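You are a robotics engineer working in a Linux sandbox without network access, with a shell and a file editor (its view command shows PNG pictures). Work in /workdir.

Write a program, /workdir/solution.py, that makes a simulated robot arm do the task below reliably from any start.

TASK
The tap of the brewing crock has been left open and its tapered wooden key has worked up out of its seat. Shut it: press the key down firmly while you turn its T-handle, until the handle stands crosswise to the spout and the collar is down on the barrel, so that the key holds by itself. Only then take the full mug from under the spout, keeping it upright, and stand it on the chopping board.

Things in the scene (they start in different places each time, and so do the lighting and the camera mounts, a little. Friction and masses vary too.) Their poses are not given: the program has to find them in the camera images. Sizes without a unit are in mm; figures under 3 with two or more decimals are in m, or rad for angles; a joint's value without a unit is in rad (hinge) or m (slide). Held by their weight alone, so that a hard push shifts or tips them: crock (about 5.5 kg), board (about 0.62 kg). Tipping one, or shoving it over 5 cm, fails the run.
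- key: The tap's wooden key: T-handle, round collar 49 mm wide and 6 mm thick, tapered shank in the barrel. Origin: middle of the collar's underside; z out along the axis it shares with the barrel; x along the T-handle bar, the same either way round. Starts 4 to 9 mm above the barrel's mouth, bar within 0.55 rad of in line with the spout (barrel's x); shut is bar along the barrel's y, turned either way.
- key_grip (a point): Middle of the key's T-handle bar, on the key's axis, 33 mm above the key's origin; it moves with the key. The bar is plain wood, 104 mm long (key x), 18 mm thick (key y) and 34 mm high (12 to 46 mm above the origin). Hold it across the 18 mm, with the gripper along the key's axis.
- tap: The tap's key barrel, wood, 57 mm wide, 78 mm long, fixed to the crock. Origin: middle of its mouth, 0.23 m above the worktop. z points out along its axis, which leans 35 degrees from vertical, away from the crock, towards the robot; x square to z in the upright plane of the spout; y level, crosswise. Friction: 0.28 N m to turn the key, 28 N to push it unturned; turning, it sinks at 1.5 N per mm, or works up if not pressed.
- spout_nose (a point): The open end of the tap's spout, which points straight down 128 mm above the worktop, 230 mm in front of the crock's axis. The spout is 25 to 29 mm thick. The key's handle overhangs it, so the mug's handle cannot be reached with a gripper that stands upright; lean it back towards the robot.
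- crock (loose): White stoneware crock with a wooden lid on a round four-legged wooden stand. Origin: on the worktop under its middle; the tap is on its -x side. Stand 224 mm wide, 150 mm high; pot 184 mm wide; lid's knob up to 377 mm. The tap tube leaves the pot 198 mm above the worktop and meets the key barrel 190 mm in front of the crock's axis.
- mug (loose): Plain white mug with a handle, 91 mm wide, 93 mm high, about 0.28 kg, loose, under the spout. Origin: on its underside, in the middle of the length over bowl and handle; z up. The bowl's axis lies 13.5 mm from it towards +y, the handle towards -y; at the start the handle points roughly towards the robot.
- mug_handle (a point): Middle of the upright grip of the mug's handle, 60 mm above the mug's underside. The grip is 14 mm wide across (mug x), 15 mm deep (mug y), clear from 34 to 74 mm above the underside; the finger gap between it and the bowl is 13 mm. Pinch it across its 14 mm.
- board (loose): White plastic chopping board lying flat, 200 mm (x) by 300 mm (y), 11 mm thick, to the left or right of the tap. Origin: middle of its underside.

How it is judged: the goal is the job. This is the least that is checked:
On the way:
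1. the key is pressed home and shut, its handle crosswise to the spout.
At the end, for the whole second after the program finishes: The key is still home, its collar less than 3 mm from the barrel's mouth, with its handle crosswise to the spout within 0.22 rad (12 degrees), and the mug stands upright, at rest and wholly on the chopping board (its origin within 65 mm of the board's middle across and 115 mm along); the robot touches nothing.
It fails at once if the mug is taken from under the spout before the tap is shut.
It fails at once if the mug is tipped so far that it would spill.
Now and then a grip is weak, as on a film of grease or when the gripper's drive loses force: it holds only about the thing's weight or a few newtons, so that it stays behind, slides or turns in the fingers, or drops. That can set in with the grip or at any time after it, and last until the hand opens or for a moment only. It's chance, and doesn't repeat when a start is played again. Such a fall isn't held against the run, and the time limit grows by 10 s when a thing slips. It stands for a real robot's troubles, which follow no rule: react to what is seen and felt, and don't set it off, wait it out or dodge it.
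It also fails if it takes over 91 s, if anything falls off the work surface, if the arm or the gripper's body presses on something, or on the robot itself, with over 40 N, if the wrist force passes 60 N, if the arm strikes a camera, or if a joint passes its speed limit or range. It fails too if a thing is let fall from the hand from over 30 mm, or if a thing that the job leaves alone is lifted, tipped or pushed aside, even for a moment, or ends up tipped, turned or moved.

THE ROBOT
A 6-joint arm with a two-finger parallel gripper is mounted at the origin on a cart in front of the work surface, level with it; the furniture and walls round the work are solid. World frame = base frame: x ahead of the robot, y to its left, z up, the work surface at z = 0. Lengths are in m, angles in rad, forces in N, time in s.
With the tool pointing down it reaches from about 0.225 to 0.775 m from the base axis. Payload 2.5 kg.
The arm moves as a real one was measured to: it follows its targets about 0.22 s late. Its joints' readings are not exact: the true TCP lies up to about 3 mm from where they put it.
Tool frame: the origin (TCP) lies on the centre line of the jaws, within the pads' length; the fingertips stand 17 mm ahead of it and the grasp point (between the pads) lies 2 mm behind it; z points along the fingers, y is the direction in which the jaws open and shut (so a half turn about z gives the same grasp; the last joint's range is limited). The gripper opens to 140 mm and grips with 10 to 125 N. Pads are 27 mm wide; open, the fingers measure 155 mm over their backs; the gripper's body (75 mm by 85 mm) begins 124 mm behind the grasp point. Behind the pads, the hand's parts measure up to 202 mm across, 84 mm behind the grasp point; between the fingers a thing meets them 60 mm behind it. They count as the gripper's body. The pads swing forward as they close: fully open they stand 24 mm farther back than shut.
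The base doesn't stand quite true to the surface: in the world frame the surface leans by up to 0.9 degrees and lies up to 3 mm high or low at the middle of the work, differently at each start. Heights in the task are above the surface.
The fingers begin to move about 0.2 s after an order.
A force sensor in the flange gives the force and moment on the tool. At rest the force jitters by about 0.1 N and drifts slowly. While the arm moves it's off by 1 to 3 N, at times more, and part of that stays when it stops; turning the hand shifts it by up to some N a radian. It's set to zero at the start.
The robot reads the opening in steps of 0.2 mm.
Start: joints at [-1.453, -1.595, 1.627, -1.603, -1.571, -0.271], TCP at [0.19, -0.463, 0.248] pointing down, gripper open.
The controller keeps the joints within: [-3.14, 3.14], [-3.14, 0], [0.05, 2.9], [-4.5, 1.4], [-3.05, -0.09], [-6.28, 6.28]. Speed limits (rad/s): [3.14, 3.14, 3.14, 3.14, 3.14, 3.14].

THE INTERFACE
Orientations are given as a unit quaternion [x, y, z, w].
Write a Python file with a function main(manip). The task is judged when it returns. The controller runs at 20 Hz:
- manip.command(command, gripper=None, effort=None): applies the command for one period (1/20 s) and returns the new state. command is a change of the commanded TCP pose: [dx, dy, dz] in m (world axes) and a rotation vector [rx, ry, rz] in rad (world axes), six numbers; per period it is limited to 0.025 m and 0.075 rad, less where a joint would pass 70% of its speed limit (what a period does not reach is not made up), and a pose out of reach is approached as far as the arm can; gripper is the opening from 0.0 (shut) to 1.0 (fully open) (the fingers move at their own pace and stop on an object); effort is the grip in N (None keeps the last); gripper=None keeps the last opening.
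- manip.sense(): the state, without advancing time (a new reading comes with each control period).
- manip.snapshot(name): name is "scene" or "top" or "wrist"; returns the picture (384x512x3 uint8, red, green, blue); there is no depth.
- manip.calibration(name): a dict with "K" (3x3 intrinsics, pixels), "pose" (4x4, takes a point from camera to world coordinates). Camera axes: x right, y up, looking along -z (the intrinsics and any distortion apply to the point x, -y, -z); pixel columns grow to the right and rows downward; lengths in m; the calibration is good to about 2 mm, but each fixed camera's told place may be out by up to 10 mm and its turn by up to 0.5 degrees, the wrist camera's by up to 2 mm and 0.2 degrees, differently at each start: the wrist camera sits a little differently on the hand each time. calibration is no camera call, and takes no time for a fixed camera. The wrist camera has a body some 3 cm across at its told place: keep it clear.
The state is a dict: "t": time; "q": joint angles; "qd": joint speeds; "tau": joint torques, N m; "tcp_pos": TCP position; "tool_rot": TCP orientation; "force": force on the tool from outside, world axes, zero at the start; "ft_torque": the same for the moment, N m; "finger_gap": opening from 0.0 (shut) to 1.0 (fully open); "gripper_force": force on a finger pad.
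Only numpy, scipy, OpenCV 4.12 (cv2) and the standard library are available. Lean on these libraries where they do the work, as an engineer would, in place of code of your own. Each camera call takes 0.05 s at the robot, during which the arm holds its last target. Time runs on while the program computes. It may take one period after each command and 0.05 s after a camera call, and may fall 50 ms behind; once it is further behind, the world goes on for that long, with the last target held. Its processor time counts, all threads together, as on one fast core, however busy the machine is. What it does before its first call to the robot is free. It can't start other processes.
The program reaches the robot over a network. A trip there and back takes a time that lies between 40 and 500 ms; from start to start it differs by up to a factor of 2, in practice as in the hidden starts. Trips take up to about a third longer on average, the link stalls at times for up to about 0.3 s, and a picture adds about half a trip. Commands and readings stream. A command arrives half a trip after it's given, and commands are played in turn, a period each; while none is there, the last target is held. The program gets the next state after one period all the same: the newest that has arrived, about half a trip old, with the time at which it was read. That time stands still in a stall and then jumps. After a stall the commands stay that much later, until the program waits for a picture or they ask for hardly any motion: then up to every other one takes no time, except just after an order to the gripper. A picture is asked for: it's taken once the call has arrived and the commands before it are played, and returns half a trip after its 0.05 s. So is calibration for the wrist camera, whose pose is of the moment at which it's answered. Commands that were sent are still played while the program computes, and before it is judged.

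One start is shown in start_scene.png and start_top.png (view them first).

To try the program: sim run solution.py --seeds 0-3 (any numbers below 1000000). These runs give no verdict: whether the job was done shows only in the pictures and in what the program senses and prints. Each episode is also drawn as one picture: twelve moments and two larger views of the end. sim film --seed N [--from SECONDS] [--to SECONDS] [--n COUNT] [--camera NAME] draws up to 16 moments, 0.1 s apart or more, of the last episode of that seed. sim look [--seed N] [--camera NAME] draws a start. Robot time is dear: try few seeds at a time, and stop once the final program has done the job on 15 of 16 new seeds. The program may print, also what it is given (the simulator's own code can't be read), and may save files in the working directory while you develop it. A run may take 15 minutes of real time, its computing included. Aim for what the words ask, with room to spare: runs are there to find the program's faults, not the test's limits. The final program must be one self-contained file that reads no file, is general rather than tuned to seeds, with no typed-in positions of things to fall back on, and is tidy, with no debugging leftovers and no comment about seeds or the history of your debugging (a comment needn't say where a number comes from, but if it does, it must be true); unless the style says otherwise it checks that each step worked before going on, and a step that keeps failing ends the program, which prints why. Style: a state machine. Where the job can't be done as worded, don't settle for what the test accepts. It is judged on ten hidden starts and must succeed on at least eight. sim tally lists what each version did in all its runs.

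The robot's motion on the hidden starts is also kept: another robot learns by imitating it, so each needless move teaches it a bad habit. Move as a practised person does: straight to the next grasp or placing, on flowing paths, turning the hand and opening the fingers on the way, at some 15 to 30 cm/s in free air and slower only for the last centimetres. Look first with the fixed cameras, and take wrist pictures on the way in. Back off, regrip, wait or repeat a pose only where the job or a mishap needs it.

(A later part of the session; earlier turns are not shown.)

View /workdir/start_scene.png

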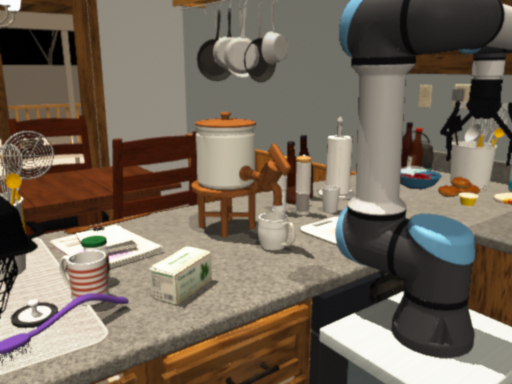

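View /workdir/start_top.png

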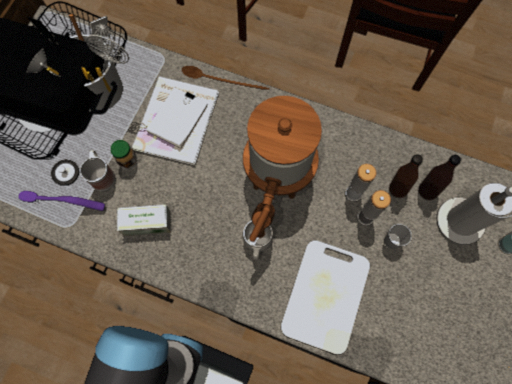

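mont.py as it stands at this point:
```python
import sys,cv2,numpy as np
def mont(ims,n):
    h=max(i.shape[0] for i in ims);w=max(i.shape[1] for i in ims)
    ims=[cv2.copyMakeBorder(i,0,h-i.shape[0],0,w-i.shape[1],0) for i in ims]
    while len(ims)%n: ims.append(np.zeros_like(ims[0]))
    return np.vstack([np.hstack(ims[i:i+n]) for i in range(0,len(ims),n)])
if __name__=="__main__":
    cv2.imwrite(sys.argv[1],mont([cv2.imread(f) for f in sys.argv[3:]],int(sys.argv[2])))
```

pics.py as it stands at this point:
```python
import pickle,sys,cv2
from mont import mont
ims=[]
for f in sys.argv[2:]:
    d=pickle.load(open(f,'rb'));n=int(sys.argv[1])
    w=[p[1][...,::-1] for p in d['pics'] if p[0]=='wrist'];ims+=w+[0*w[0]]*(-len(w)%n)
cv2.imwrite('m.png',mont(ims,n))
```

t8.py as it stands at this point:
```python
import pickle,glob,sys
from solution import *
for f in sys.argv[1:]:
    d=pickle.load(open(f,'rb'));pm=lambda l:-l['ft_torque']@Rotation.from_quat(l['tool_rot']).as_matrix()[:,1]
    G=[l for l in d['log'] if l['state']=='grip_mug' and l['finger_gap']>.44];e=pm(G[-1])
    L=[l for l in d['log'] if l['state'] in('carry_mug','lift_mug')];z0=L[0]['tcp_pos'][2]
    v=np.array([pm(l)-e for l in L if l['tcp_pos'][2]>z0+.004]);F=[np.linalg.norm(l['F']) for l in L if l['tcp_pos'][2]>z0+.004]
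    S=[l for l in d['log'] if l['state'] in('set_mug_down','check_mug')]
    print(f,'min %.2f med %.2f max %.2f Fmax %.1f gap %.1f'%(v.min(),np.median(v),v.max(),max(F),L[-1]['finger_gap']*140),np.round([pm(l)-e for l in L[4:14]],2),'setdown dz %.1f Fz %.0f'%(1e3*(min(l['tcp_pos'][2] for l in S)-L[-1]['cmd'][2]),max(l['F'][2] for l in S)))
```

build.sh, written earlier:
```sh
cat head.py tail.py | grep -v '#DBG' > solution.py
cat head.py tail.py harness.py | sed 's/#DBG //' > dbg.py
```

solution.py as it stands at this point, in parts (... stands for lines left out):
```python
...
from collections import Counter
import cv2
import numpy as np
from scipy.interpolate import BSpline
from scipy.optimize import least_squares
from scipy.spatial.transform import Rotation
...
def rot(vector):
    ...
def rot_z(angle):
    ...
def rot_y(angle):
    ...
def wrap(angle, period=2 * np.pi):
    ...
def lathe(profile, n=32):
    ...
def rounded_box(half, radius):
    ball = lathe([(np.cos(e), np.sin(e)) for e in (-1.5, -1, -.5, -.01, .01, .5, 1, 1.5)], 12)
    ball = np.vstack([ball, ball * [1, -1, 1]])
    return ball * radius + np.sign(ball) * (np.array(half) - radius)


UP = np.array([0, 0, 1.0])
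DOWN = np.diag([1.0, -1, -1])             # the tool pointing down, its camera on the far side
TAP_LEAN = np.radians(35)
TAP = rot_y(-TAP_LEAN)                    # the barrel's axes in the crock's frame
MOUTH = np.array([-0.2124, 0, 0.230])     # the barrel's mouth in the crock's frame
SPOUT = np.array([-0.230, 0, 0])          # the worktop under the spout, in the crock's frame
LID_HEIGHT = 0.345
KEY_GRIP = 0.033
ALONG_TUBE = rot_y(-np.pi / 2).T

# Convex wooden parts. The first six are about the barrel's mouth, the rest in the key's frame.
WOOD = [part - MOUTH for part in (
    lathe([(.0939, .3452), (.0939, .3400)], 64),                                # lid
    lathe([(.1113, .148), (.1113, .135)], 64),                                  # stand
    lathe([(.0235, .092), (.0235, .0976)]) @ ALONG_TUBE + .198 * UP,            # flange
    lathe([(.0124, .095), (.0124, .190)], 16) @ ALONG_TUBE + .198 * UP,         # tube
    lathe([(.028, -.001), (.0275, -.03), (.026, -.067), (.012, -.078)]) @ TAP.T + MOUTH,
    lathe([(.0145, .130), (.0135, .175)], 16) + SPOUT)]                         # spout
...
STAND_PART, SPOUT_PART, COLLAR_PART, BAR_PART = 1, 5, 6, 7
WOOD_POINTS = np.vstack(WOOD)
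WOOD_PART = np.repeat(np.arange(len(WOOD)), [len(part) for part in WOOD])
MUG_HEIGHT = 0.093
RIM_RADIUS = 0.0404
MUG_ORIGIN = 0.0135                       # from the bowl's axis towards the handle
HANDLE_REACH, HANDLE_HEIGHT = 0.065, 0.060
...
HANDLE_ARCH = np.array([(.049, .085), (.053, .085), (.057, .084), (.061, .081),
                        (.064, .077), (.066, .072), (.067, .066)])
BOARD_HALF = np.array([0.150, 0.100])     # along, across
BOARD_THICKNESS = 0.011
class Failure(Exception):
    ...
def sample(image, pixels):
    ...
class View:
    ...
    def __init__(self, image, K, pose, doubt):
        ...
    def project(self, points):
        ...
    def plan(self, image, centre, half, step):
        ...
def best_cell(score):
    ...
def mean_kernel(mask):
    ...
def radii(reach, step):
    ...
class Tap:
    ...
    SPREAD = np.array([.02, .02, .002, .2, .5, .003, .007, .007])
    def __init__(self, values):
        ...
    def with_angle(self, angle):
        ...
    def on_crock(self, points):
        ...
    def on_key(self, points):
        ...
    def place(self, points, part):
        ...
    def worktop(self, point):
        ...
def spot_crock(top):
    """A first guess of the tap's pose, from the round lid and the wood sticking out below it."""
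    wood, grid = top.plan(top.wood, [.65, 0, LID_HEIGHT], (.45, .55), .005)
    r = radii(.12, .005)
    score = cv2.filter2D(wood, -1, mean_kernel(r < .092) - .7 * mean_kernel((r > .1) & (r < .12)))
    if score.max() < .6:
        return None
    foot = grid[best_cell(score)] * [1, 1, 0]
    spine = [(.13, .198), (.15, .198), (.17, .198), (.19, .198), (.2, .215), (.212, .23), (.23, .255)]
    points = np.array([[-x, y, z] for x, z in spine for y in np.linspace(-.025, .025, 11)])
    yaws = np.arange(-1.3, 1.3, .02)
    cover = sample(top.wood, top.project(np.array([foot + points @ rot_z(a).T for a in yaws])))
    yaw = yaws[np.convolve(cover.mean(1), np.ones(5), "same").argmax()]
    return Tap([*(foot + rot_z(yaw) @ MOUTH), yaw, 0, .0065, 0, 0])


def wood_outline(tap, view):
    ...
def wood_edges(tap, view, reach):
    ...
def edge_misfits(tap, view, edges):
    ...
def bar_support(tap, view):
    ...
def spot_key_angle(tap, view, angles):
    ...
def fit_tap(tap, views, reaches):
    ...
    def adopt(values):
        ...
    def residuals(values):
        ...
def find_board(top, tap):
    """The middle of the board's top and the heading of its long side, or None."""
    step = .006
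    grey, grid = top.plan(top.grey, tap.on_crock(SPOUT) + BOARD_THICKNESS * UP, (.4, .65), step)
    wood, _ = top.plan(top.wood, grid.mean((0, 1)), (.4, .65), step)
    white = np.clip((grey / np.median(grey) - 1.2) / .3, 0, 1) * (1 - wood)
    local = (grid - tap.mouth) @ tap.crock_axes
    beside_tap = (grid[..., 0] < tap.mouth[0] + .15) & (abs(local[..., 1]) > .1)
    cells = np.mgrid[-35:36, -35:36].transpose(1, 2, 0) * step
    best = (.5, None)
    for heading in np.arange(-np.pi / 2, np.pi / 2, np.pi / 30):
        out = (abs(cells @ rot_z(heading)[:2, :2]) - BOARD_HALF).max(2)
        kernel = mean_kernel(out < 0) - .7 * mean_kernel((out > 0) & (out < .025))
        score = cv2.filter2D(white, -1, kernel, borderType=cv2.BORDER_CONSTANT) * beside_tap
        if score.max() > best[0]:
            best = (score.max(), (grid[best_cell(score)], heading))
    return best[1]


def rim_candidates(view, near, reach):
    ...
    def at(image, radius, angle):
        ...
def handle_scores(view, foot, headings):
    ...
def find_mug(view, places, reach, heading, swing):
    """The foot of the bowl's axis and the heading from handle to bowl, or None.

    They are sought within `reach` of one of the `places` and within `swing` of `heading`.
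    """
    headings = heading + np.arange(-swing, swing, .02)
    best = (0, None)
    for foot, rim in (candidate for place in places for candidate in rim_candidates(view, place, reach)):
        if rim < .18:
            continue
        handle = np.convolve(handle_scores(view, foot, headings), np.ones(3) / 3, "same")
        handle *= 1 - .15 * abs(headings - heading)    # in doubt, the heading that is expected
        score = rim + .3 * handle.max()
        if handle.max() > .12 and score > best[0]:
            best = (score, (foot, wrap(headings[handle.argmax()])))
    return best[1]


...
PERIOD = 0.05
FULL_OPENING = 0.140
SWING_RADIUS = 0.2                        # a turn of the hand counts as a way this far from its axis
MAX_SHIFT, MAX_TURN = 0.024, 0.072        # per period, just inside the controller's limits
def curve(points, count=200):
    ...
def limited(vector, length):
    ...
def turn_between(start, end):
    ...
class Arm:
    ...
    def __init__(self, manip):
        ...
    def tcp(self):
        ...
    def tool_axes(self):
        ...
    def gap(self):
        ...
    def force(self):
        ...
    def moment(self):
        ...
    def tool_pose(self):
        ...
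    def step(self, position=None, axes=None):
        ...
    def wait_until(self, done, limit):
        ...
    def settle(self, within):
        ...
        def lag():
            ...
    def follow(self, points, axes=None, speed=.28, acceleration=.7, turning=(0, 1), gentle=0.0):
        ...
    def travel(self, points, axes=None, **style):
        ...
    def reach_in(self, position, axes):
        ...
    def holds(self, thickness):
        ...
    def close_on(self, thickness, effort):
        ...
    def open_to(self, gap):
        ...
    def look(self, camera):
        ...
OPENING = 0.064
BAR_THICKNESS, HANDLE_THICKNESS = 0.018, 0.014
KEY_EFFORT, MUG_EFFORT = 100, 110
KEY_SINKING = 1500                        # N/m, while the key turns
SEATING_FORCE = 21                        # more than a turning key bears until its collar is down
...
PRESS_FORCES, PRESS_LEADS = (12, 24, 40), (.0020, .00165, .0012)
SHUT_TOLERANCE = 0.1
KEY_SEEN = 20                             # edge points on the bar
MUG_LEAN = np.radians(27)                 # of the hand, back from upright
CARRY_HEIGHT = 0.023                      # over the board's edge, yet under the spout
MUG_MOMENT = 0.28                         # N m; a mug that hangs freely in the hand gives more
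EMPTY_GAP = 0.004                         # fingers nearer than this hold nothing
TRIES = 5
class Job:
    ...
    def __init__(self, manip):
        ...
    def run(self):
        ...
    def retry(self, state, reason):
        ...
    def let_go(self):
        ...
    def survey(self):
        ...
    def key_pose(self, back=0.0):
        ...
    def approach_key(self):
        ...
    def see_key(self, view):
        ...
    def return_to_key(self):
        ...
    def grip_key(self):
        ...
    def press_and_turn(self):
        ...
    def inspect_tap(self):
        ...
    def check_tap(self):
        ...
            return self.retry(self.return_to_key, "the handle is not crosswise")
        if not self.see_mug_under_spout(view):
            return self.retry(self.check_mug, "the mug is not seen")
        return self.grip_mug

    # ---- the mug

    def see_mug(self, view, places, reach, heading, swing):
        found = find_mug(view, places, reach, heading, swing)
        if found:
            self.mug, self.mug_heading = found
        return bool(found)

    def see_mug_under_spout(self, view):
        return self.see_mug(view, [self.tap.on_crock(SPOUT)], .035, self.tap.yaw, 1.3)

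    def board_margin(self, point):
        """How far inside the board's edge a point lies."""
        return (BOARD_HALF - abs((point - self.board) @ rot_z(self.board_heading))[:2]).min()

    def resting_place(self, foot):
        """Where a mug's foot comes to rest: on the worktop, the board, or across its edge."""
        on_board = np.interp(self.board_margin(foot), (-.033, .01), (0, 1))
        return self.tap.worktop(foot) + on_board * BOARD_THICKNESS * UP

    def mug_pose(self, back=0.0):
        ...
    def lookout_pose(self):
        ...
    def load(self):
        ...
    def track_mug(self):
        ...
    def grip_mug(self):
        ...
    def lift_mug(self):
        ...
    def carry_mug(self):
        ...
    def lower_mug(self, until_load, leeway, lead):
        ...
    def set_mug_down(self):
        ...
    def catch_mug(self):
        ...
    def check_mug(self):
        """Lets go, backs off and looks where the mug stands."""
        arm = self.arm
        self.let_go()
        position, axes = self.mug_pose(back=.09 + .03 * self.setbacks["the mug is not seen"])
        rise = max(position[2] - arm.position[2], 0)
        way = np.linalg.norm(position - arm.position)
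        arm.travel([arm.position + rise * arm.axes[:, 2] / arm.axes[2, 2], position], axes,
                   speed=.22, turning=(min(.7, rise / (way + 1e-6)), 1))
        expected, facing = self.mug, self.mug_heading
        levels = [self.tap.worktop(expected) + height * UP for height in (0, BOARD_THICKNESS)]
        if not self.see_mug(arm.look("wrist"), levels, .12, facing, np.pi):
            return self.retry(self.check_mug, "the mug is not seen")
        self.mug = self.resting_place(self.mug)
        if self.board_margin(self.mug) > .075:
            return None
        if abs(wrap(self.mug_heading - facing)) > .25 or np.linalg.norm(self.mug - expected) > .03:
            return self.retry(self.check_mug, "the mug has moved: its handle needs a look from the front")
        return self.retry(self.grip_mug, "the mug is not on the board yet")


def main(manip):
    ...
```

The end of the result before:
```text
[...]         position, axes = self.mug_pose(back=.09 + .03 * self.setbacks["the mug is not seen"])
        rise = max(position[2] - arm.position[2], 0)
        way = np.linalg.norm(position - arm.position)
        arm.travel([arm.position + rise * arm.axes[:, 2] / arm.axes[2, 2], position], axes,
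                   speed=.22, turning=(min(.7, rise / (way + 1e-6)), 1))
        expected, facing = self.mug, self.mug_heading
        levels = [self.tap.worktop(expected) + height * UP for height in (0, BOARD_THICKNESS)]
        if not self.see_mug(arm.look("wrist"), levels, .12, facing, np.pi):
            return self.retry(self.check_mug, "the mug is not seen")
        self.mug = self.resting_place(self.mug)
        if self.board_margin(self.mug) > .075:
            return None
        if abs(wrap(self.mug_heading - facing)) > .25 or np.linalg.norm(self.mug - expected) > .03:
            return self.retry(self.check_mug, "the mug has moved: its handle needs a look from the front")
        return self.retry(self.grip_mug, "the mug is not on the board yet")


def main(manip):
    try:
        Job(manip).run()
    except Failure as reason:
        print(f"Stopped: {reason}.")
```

```bash
cd /workdir; sed -i 's|(.012, -.078)\]) @ TAP.T + MOUTH,|(.012, -.078)]) @ TAP.T + MOUTH,    # barrel|' head.py; sh build.sh
rm -f looks.txt; for s in $(seq 200 229); do sim look --seed $s --camera top | awk '{print $2}' >> looks.txt; done
cat > t15.py <<'E'
import pickle,glob,numpy as np,cv2
src=open('solution.py').read().replace("    return best[1]\n\n\ndef rim","    print('board %.2f'%best[0],end=' ');return best[1]\n\n\ndef rim").replace("    if score.max() < .6:","    print('lid %.2f'%score.max(),end=' ')\n    if score.max() < .6:")
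exec(src)
from mont import mont
np.set_printoptions(precision=3,suppress=True)
cal=pickle.load(open(glob.glob('data/r_*')[0],'rb'))['cal']['top'];ims=[]
for f in open('looks.txt').read().split():
    im=cv2.imread(f);top=View(im[...,::-1].copy(),**cal,doubt=2.5)
    tap=fit_tap(spot_crock(top),[top],(.015,.008));tap=spot_key_angle(tap,top,np.arange(-.6,.61,.1));tap=fit_tap(tap,[top],(.01,.005));b=find_board(top,tap);print(tap.values[:5],'%.0f'%bar_support(tap,top))
    for p in wood_outline(tap,top)[2]: im[int(p[1]+.5),int(p[0]+.5)]=(0,255,0)
    cv2.polylines(im,[top.project(b[0]+np.array([[1,1,0],[1,-1,0],[-1,-1,0],[-1,1,0]])*[.15,.1,0]@rot_z(b[1]).T).astype(np.int32)],True,(0,0,255))
    ims.append(im[60:380,80:410])
cv2.imwrite('m.png',mont(ims,6))
E
python3 t15.py
```

View /workdir/m.png

```text
lid 0.94 board 0.90 [ 0.528  0.063  0.23  -0.123 -0.088] 20
lid 0.91 board 0.91 [ 0.546  0.006  0.23   0.163 -0.273] 13
lid 0.96 board 0.92 [ 0.526 -0.001  0.23   0.16   0.03 ] 16
lid 0.96 board 0.91 [ 0.556  0.022  0.23  -0.039 -0.418] 15
lid 0.94 board 0.93 [ 0.536  0.065  0.23  -0.084 -0.283] 15
lid 0.95 board 0.91 [ 0.574  0.001  0.23  -0.158 -0.18 ] 15
lid 0.93 board 0.93 [0.541 0.024 0.23  0.058 0.029] 18
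lid 0.94 board 0.90 [ 0.512 -0.009  0.229  0.06   0.174] 20
lid 0.93 board 0.92 [ 0.579  0.021  0.23  -0.005 -0.166] 14
lid 0.96 board 0.93 [ 0.502  0.046  0.23  -0.182 -0.397] 17
lid 0.94 board 0.91 [ 0.556  0.029  0.23   0.152 -0.076] 16
lid 0.94 board 0.87 [ 0.525 -0.019  0.23   0.145  0.39 ] 26
lid 0.94 board 0.90 [ 0.56  -0.052  0.23   0.111  0.213] 21
lid 0.95 board 0.92 [ 0.55   0.022  0.23  -0.062 -0.151] 17
lid 0.95 board 0.91 [ 0.506 -0.056  0.23   0.249 -0.142] 13
lid 0.96 board 0.93 [ 0.584 -0.052  0.23   0.16  -0.381] 14
lid 0.94 board 0.91 [ 0.575  0.007  0.23  -0.037 -0.088] 17
lid 0.94 board 0.91 [0.569 0.03  0.23  0.111 0.135] 18
lid 0.94 board 0.91 [0.573 0.008 0.23  0.093 0.183] 20
lid 0.95 board 0.91 [ 0.563 -0.047  0.23   0.302 -0.356] 14
lid 0.95 board 0.93 [ 0.56  -0.068  0.23   0.26  -0.26 ] 15
lid 0.95 board 0.91 [ 0.527 -0.026  0.23   0.198 -0.379] 14
lid 0.95 board 0.92 [ 0.526 -0.     0.23   0.226 -0.224] 13
lid 0.91 board 0.90 [ 0.548  0.01   0.23  -0.054  0.061] 19
lid 0.94 board 0.90 [ 0.53   0.007  0.23  -0.148  0.329] 26
lid 0.94 board 0.91 [ 0.535  0.02   0.23  -0.071  0.293] 24
lid 0.94 board 0.84 [ 0.55  -0.02   0.23   0.121  0.323] 24
lid 0.96 board 0.91 [ 0.521  0.031  0.23   0.05  -0.036] 19
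lid 0.95 board 0.93 [ 0.546  0.011  0.23  -0.151  0.116] 23
lid 0.95 board 0.90 [ 0.553  0.057  0.23  -0.001 -0.354] 15
```

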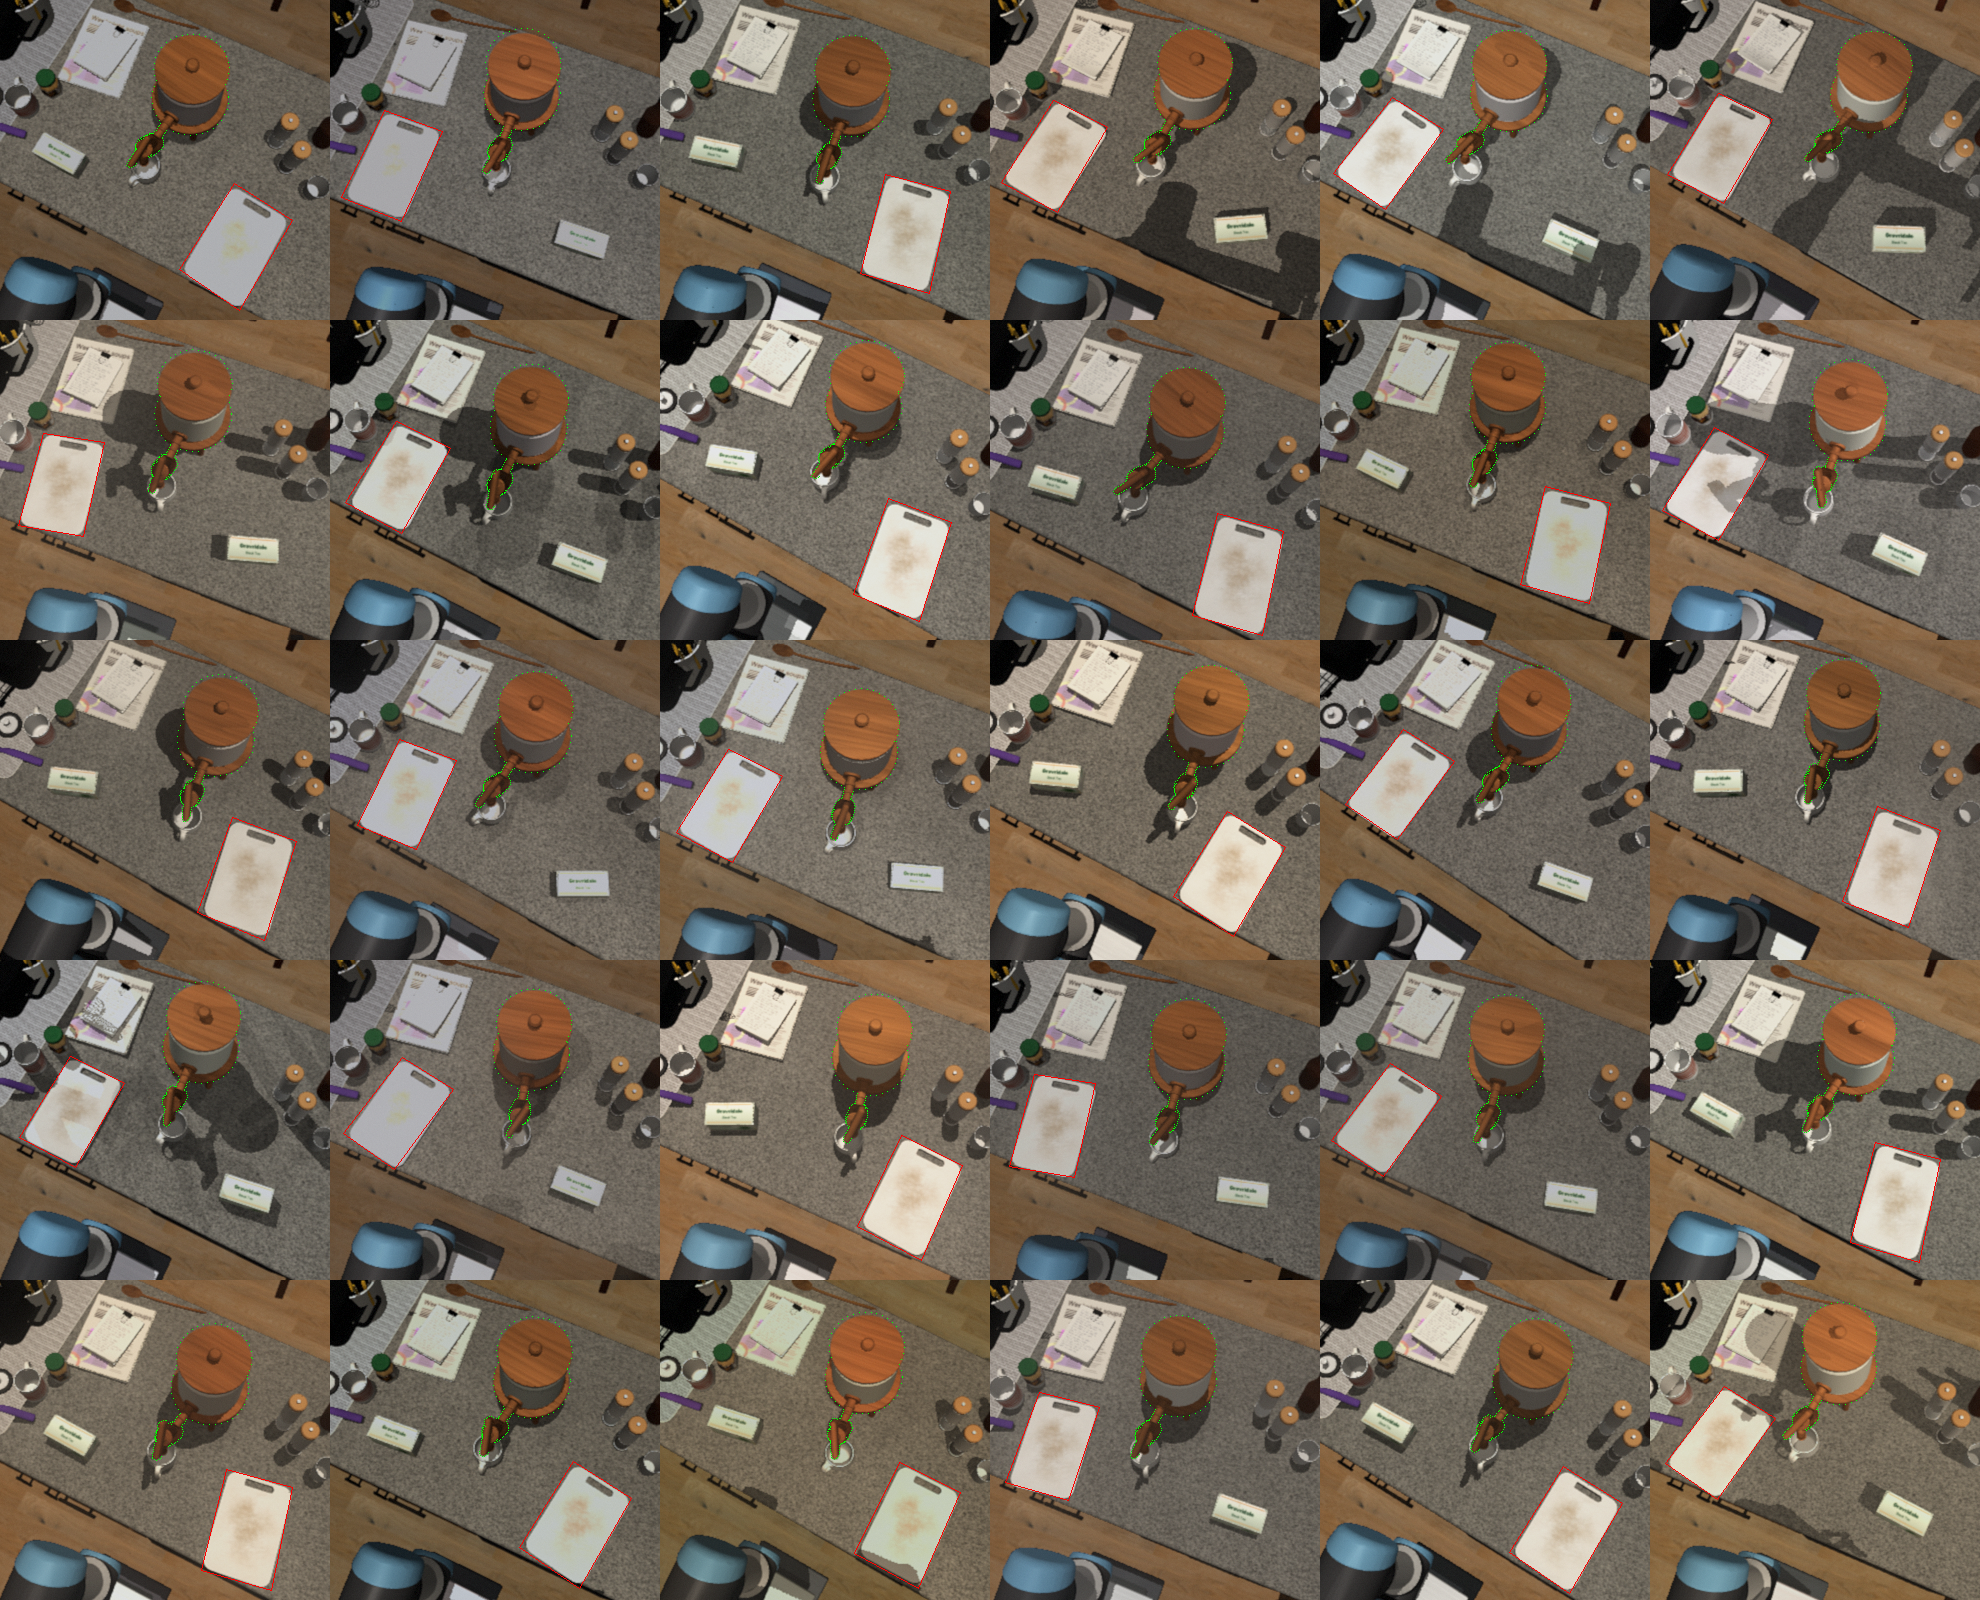

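```bash
cd /workdir; rm data/r_*; sim run dbg.py --seeds 205,218,219 | grep -v drawn; python3 pics.py 3 data/r_*; python3 t8.py data/r_*
```

View /workdir/m.png

```text
seed 205: ran (21.56 s, 0.22 s of it while the program computed)
  peaks (forces smoothed over 0.04 s; joint_speed as a share of its limit): {'wrist_N': 30.28, 'joint_speed': 0.32}
  printed:
      0.0 s  survey
      0.5 s  approach_key
       tap [ 0.5626  0.0018  0.2302 -0.1353 -0.1531  0.006   0.0001  0.0001] [ 0.5647  0.0016  0.2327 -0.1315 -0.2209  0.0074 -0.0015 -0.0032] 35.51870685918875 [0.4551 0.3102 0.0112] -1.1102230246251565e-15
       cand [ 0.543  -0.0064  0.0026] rim 0.33 handle 0.78 at -0.51
      4.1 s  grip_key
      5.7 s  press_and_turn
      9.2 s  inspect_tap
     11.3 s  check_tap
       key [ 0.5669  0.0028  0.2334 -0.1338 -1.565   0.003  -0.0013 -0.0015] 96.5456856622416
       cand [ 0.5438 -0.0062  0.0034] rim 0.48 handle 0.83 at -0.55
     11.9 s  grip_mug
     13.9 s  lift_mug
     14.4 s  carry_mug
     17.0 s  set_mug_down
     18.1 s  check_mug
       cand [0.4705 0.3144 0.0138] rim 0.39 handle 0.15 at -2.54
       margin 0.09565920249932637
    Done: the tap is shut and the mug stands on the board.
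    data/r_51537718.pkl
seed 218: ran (22.14 s, 0.26 s of it while the program computed)
  peaks (forces smoothed over 0.04 s; joint_speed as a share of its limit): {'wrist_N': 26.87, 'joint_speed': 0.47}
  printed:
      0.0 s  survey
      0.5 s  approach_key
       tap [ 0.571   0.0012  0.2301  0.0568  0.1949  0.0065 -0.0008  0.0012] [ 0.5713 -0.0025  0.2309  0.0649  0.2055  0.0076 -0.0083  0.0002] 33.70215866724379 [0.4631 0.3    0.0111] -1.1102230246251565e-15
       cand [ 0.5467 -0.0145  0.0009] rim 0.44 handle 0.79 at -0.32
      4.0 s  grip_key
      5.7 s  press_and_turn
      9.5 s  inspect_tap
     12.0 s  check_tap
       key [ 0.5728 -0.0039  0.232   0.0707  1.5417  0.0031 -0.0027  0.0074] 94.5677416048597
       cand [ 0.5455 -0.0138  0.0021] rim 0.59 handle 0.75 at -0.31
     12.7 s  grip_mug
     14.7 s  lift_mug
     15.2 s  carry_mug
     17.7 s  set_mug_down
     18.6 s  check_mug
       cand [0.4817 0.3013 0.0019] rim 0.44 handle 0.50 at 0.28
       cand [0.4767 0.2993 0.0129] rim 0.66 handle 0.33 at 0.26
       margin 0.09706174665356505
    Done: the tap is shut and the mug stands on the board.
    data/r_51802325.pkl
seed 219: ran (22.78 s, 0.21 s of it while the program computed)
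  peaks (forces smoothed over 0.04 s; joint_speed as a share of its limit): {'wrist_N': 30.46, 'joint_speed': 0.37}
  printed:
      0.0 s  survey
      0.6 s  approach_key
       tap [ 0.547  -0.0611  0.2291  0.2219 -0.3884  0.0052  0.0013  0.0012] [ 0.5546 -0.0681  0.2297  0.2206 -0.4017  0.0069  0.0035 -0.0009] 37.108842771144666 [0.4575 0.3013 0.0101] -0.2094395102393205
       cand [ 0.5317 -0.0721 -0.0004] rim 0.24 handle 0.38 at -0.12
      3.9 s  grip_key
      5.9 s  press_and_turn
      9.7 s  inspect_tap
     11.9 s  check_tap
       key [ 0.5576 -0.0687  0.2291  0.2284 -1.5688  0.0038  0.0009  0.0045] 86.30404526208235
       cand [ 0.5334 -0.0714 -0.0008] rim 0.56 handle 0.70 at -0.11
     12.6 s  grip_mug
     14.7 s  lift_mug
     15.2 s  carry_mug
     17.9 s  set_mug_down
     19.2 s  check_mug
       cand [0.4804 0.2972 0.0108] rim 0.42 handle 0.62 at 0.23
       margin 0.093998447692083
    Done: the tap is shut and the mug stands on the board.
    data/r_51836220.pkl
3 run
data/r_51537718.pkl min 0.56 med 0.62 max 0.74 Fmax 4.4 gap 8.8 [-0.35 -0.08  0.26  0.69  0.67  0.66  0.63  0.6   0.58  0.57] setdown dz -3.2 Fz 12
data/r_51802325.pkl min 0.43 med 0.51 max 0.56 Fmax 3.3 gap 9.0 [-0.2  -0.37 -0.03  0.64  0.58  0.55  0.52  0.5   0.48  0.46] setdown dz -2.9 Fz 10
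data/r_51836220.pkl min 0.43 med 0.47 max 0.51 Fmax 3.4 gap 9.0 [-0.25 -0.43  0.04  0.54  0.52  0.51  0.49  0.46  0.43  0.43] setdown dz -4.3 Fz 10
```

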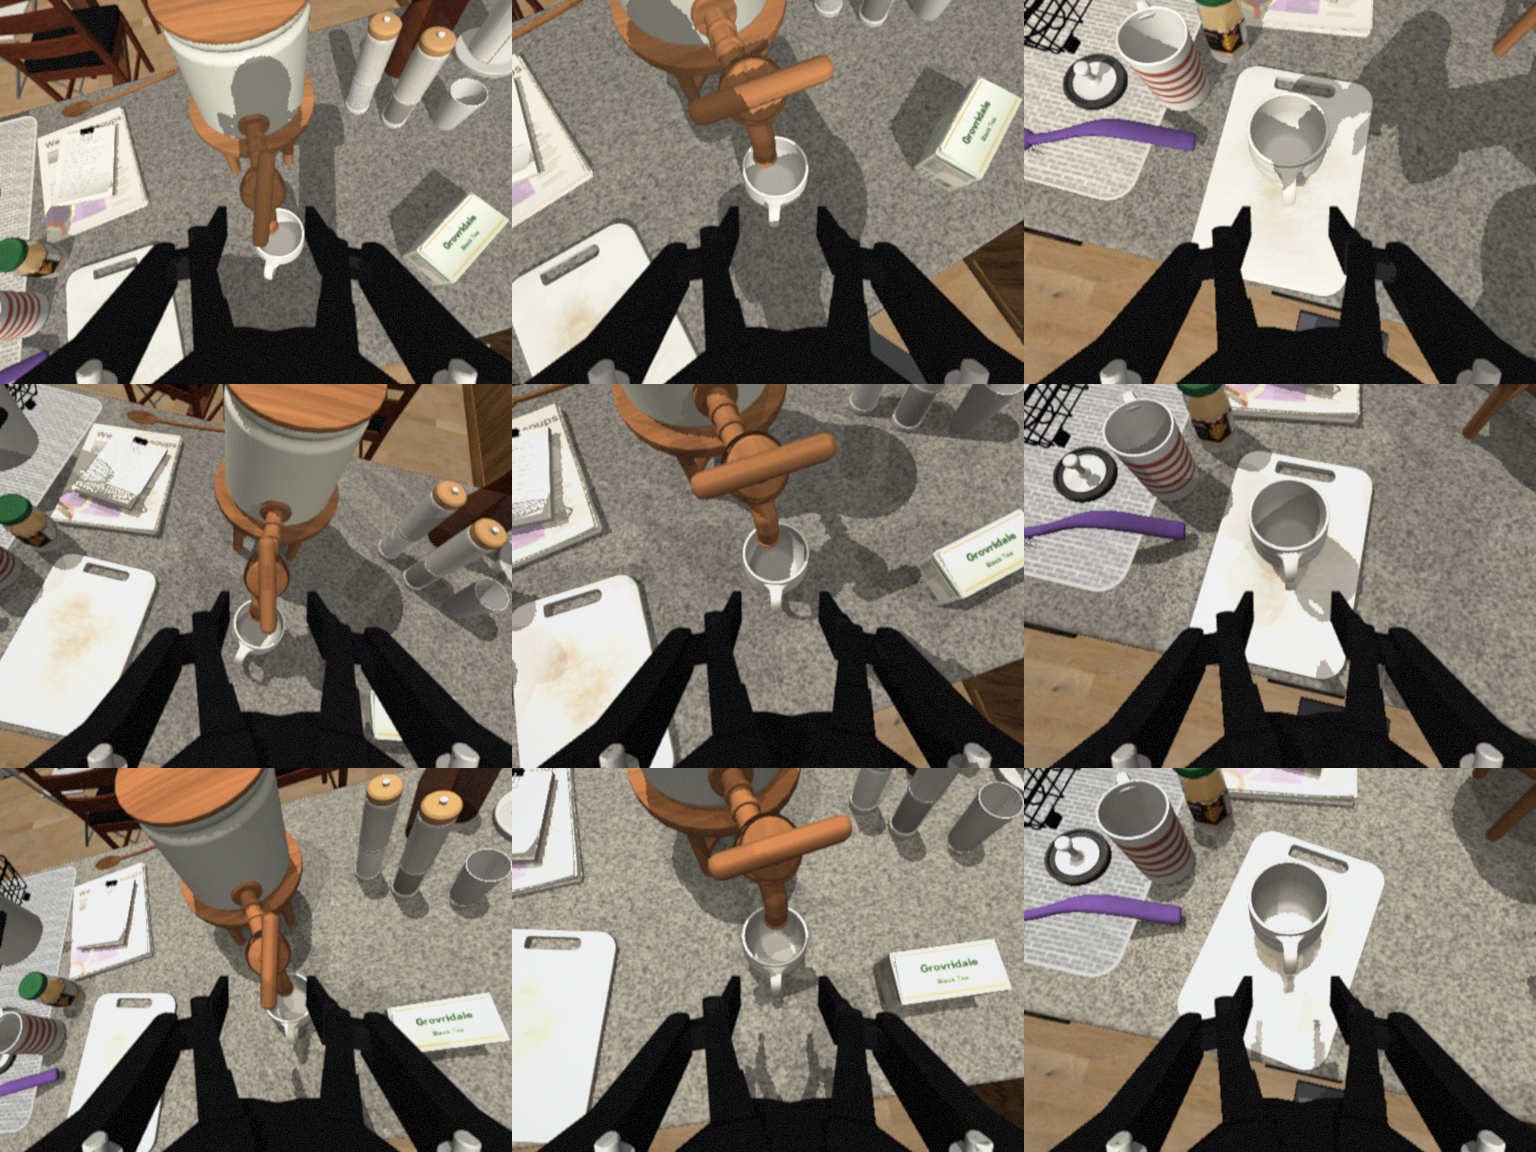

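```bash
cd /workdir; python3 - <<'E'
s=open('head.py').read()
s=s.replace('''    """The foot of the bowl's axis and the heading from handle to bowl, or None.
''','''    """The foot of the bowl's axis and the heading from handle to bowl; None for what is not seen.
''').replace('''    best = (0, None)
    for foot, rim''','''    best = (0, None, None)
    for foot, rim''').replace('''        if handle.max() > .12 and score > best[0]:
            best = (score, (foot, wrap(headings[handle.argmax()])))
''','''        if score > best[0]:
            best = (score, foot, wrap(headings[handle.argmax()]) if handle.max() > .2 else None)
''')
assert s.endswith("    return best[1]\n"); s=s[:-len("best[1]\n")]+"best[1:]\n"
open('head.py','w').write(s)
s=open('tail.py').read()
a=s.index("    def see_mug(");b=s.index("    def board_margin")
s=s[:a]+'''    def see_mug_under_spout(self, view):
        foot, heading = find_mug(view, [self.tap.on_crock(SPOUT)], .035, self.tap.yaw, 1.3)
        if heading is not None:
            self.mug, self.mug_heading = foot, heading
        return heading is not None

'''+s[b:]
s=s.replace('''        if not self.see_mug(arm.look("wrist"), levels, .12, facing, np.pi):
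            return self.retry(self.check_mug, "the mug is not seen")
        self.mug = self.resting_place(self.mug)
''','''        foot, heading = find_mug(arm.look("wrist"), levels, .12, facing, np.pi)
        if foot is None:
            return self.retry(self.check_mug, "the mug is not seen")
        if heading is None:                   # white on white: take the handle to be where it last was
            way = foot - expected + HANDLE_REACH * rot_z(facing)[:, 0]
            heading = np.arctan2(way[1], way[0])
        self.mug, self.mug_heading = self.resting_place(foot), heading
''').replace('''        way = np.linalg.norm(position - arm.position)
        arm.travel([arm.position + rise * arm.axes[:, 2] / arm.axes[2, 2], position], axes,
                   speed=.22, turning=(min(.7, rise / (way + 1e-6)), 1))''','''        distance = np.linalg.norm(position - arm.position)
        arm.travel([arm.position + rise * arm.axes[:, 2] / arm.axes[2, 2], position], axes,
                   speed=.22, turning=(min(.7, rise / (distance + 1e-6)), 1))''')
open('tail.py','w').write(s)
E
sh build.sh; grep -n "see_mug(\|DBG" solution.py; sim run solution.py --seeds 1000-1007 | tee f1.txt | grep -v "drawn\| s  \|printed"
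```

```text
seed 1000: ran (21.82 s, 0.23 s of it while the program computed)
  peaks (forces smoothed over 0.04 s; joint_speed as a share of its limit): {'wrist_N': 30.98, 'joint_speed': 0.32}
    Done: the tap is shut and the mug stands on the board.
seed 1001: ran (23.09 s, 0.23 s of it while the program computed)
  peaks (forces smoothed over 0.04 s; joint_speed as a share of its limit): {'wrist_N': 29.34, 'joint_speed': 0.4}
    Done: the tap is shut and the mug stands on the board.
seed 1002: ran (20.88 s, 0.23 s of it while the program computed)
  peaks (forces smoothed over 0.04 s; joint_speed as a share of its limit): {'wrist_N': 29.54, 'joint_speed': 0.48}
    Done: the tap is shut and the mug stands on the board.
seed 1003: ran (21.86 s, 0.23 s of it while the program computed)
  peaks (forces smoothed over 0.04 s; joint_speed as a share of its limit): {'wrist_N': 30.29, 'joint_speed': 0.38}
    Done: the tap is shut and the mug stands on the board.
seed 1004: ran (21.28 s, 0.19 s of it while the program computed)
  peaks (forces smoothed over 0.04 s; joint_speed as a share of its limit): {'wrist_N': 27.81, 'joint_speed': 0.4}
    Done: the tap is shut and the mug stands on the board.
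seed 1005: ran (21.72 s, 0.21 s of it while the program computed)
  peaks (forces smoothed over 0.04 s; joint_speed as a share of its limit): {'wrist_N': 31.73, 'joint_speed': 0.46}
    Done: the tap is shut and the mug stands on the board.
seed 1006: ran (20.33 s, 0.23 s of it while the program computed)
  peaks (forces smoothed over 0.04 s; joint_speed as a share of its limit): {'wrist_N': 31.41, 'joint_speed': 0.42}
    Done: the tap is shut and the mug stands on the board.
seed 1007: ran (20.86 s, 0.15 s of it while the program computed)
  peaks (forces smoothed over 0.04 s; joint_speed as a share of its limit): {'wrist_N': 27.98, 'joint_speed': 0.39}
    Done: the tap is shut and the mug stands on the board.
8 run
```

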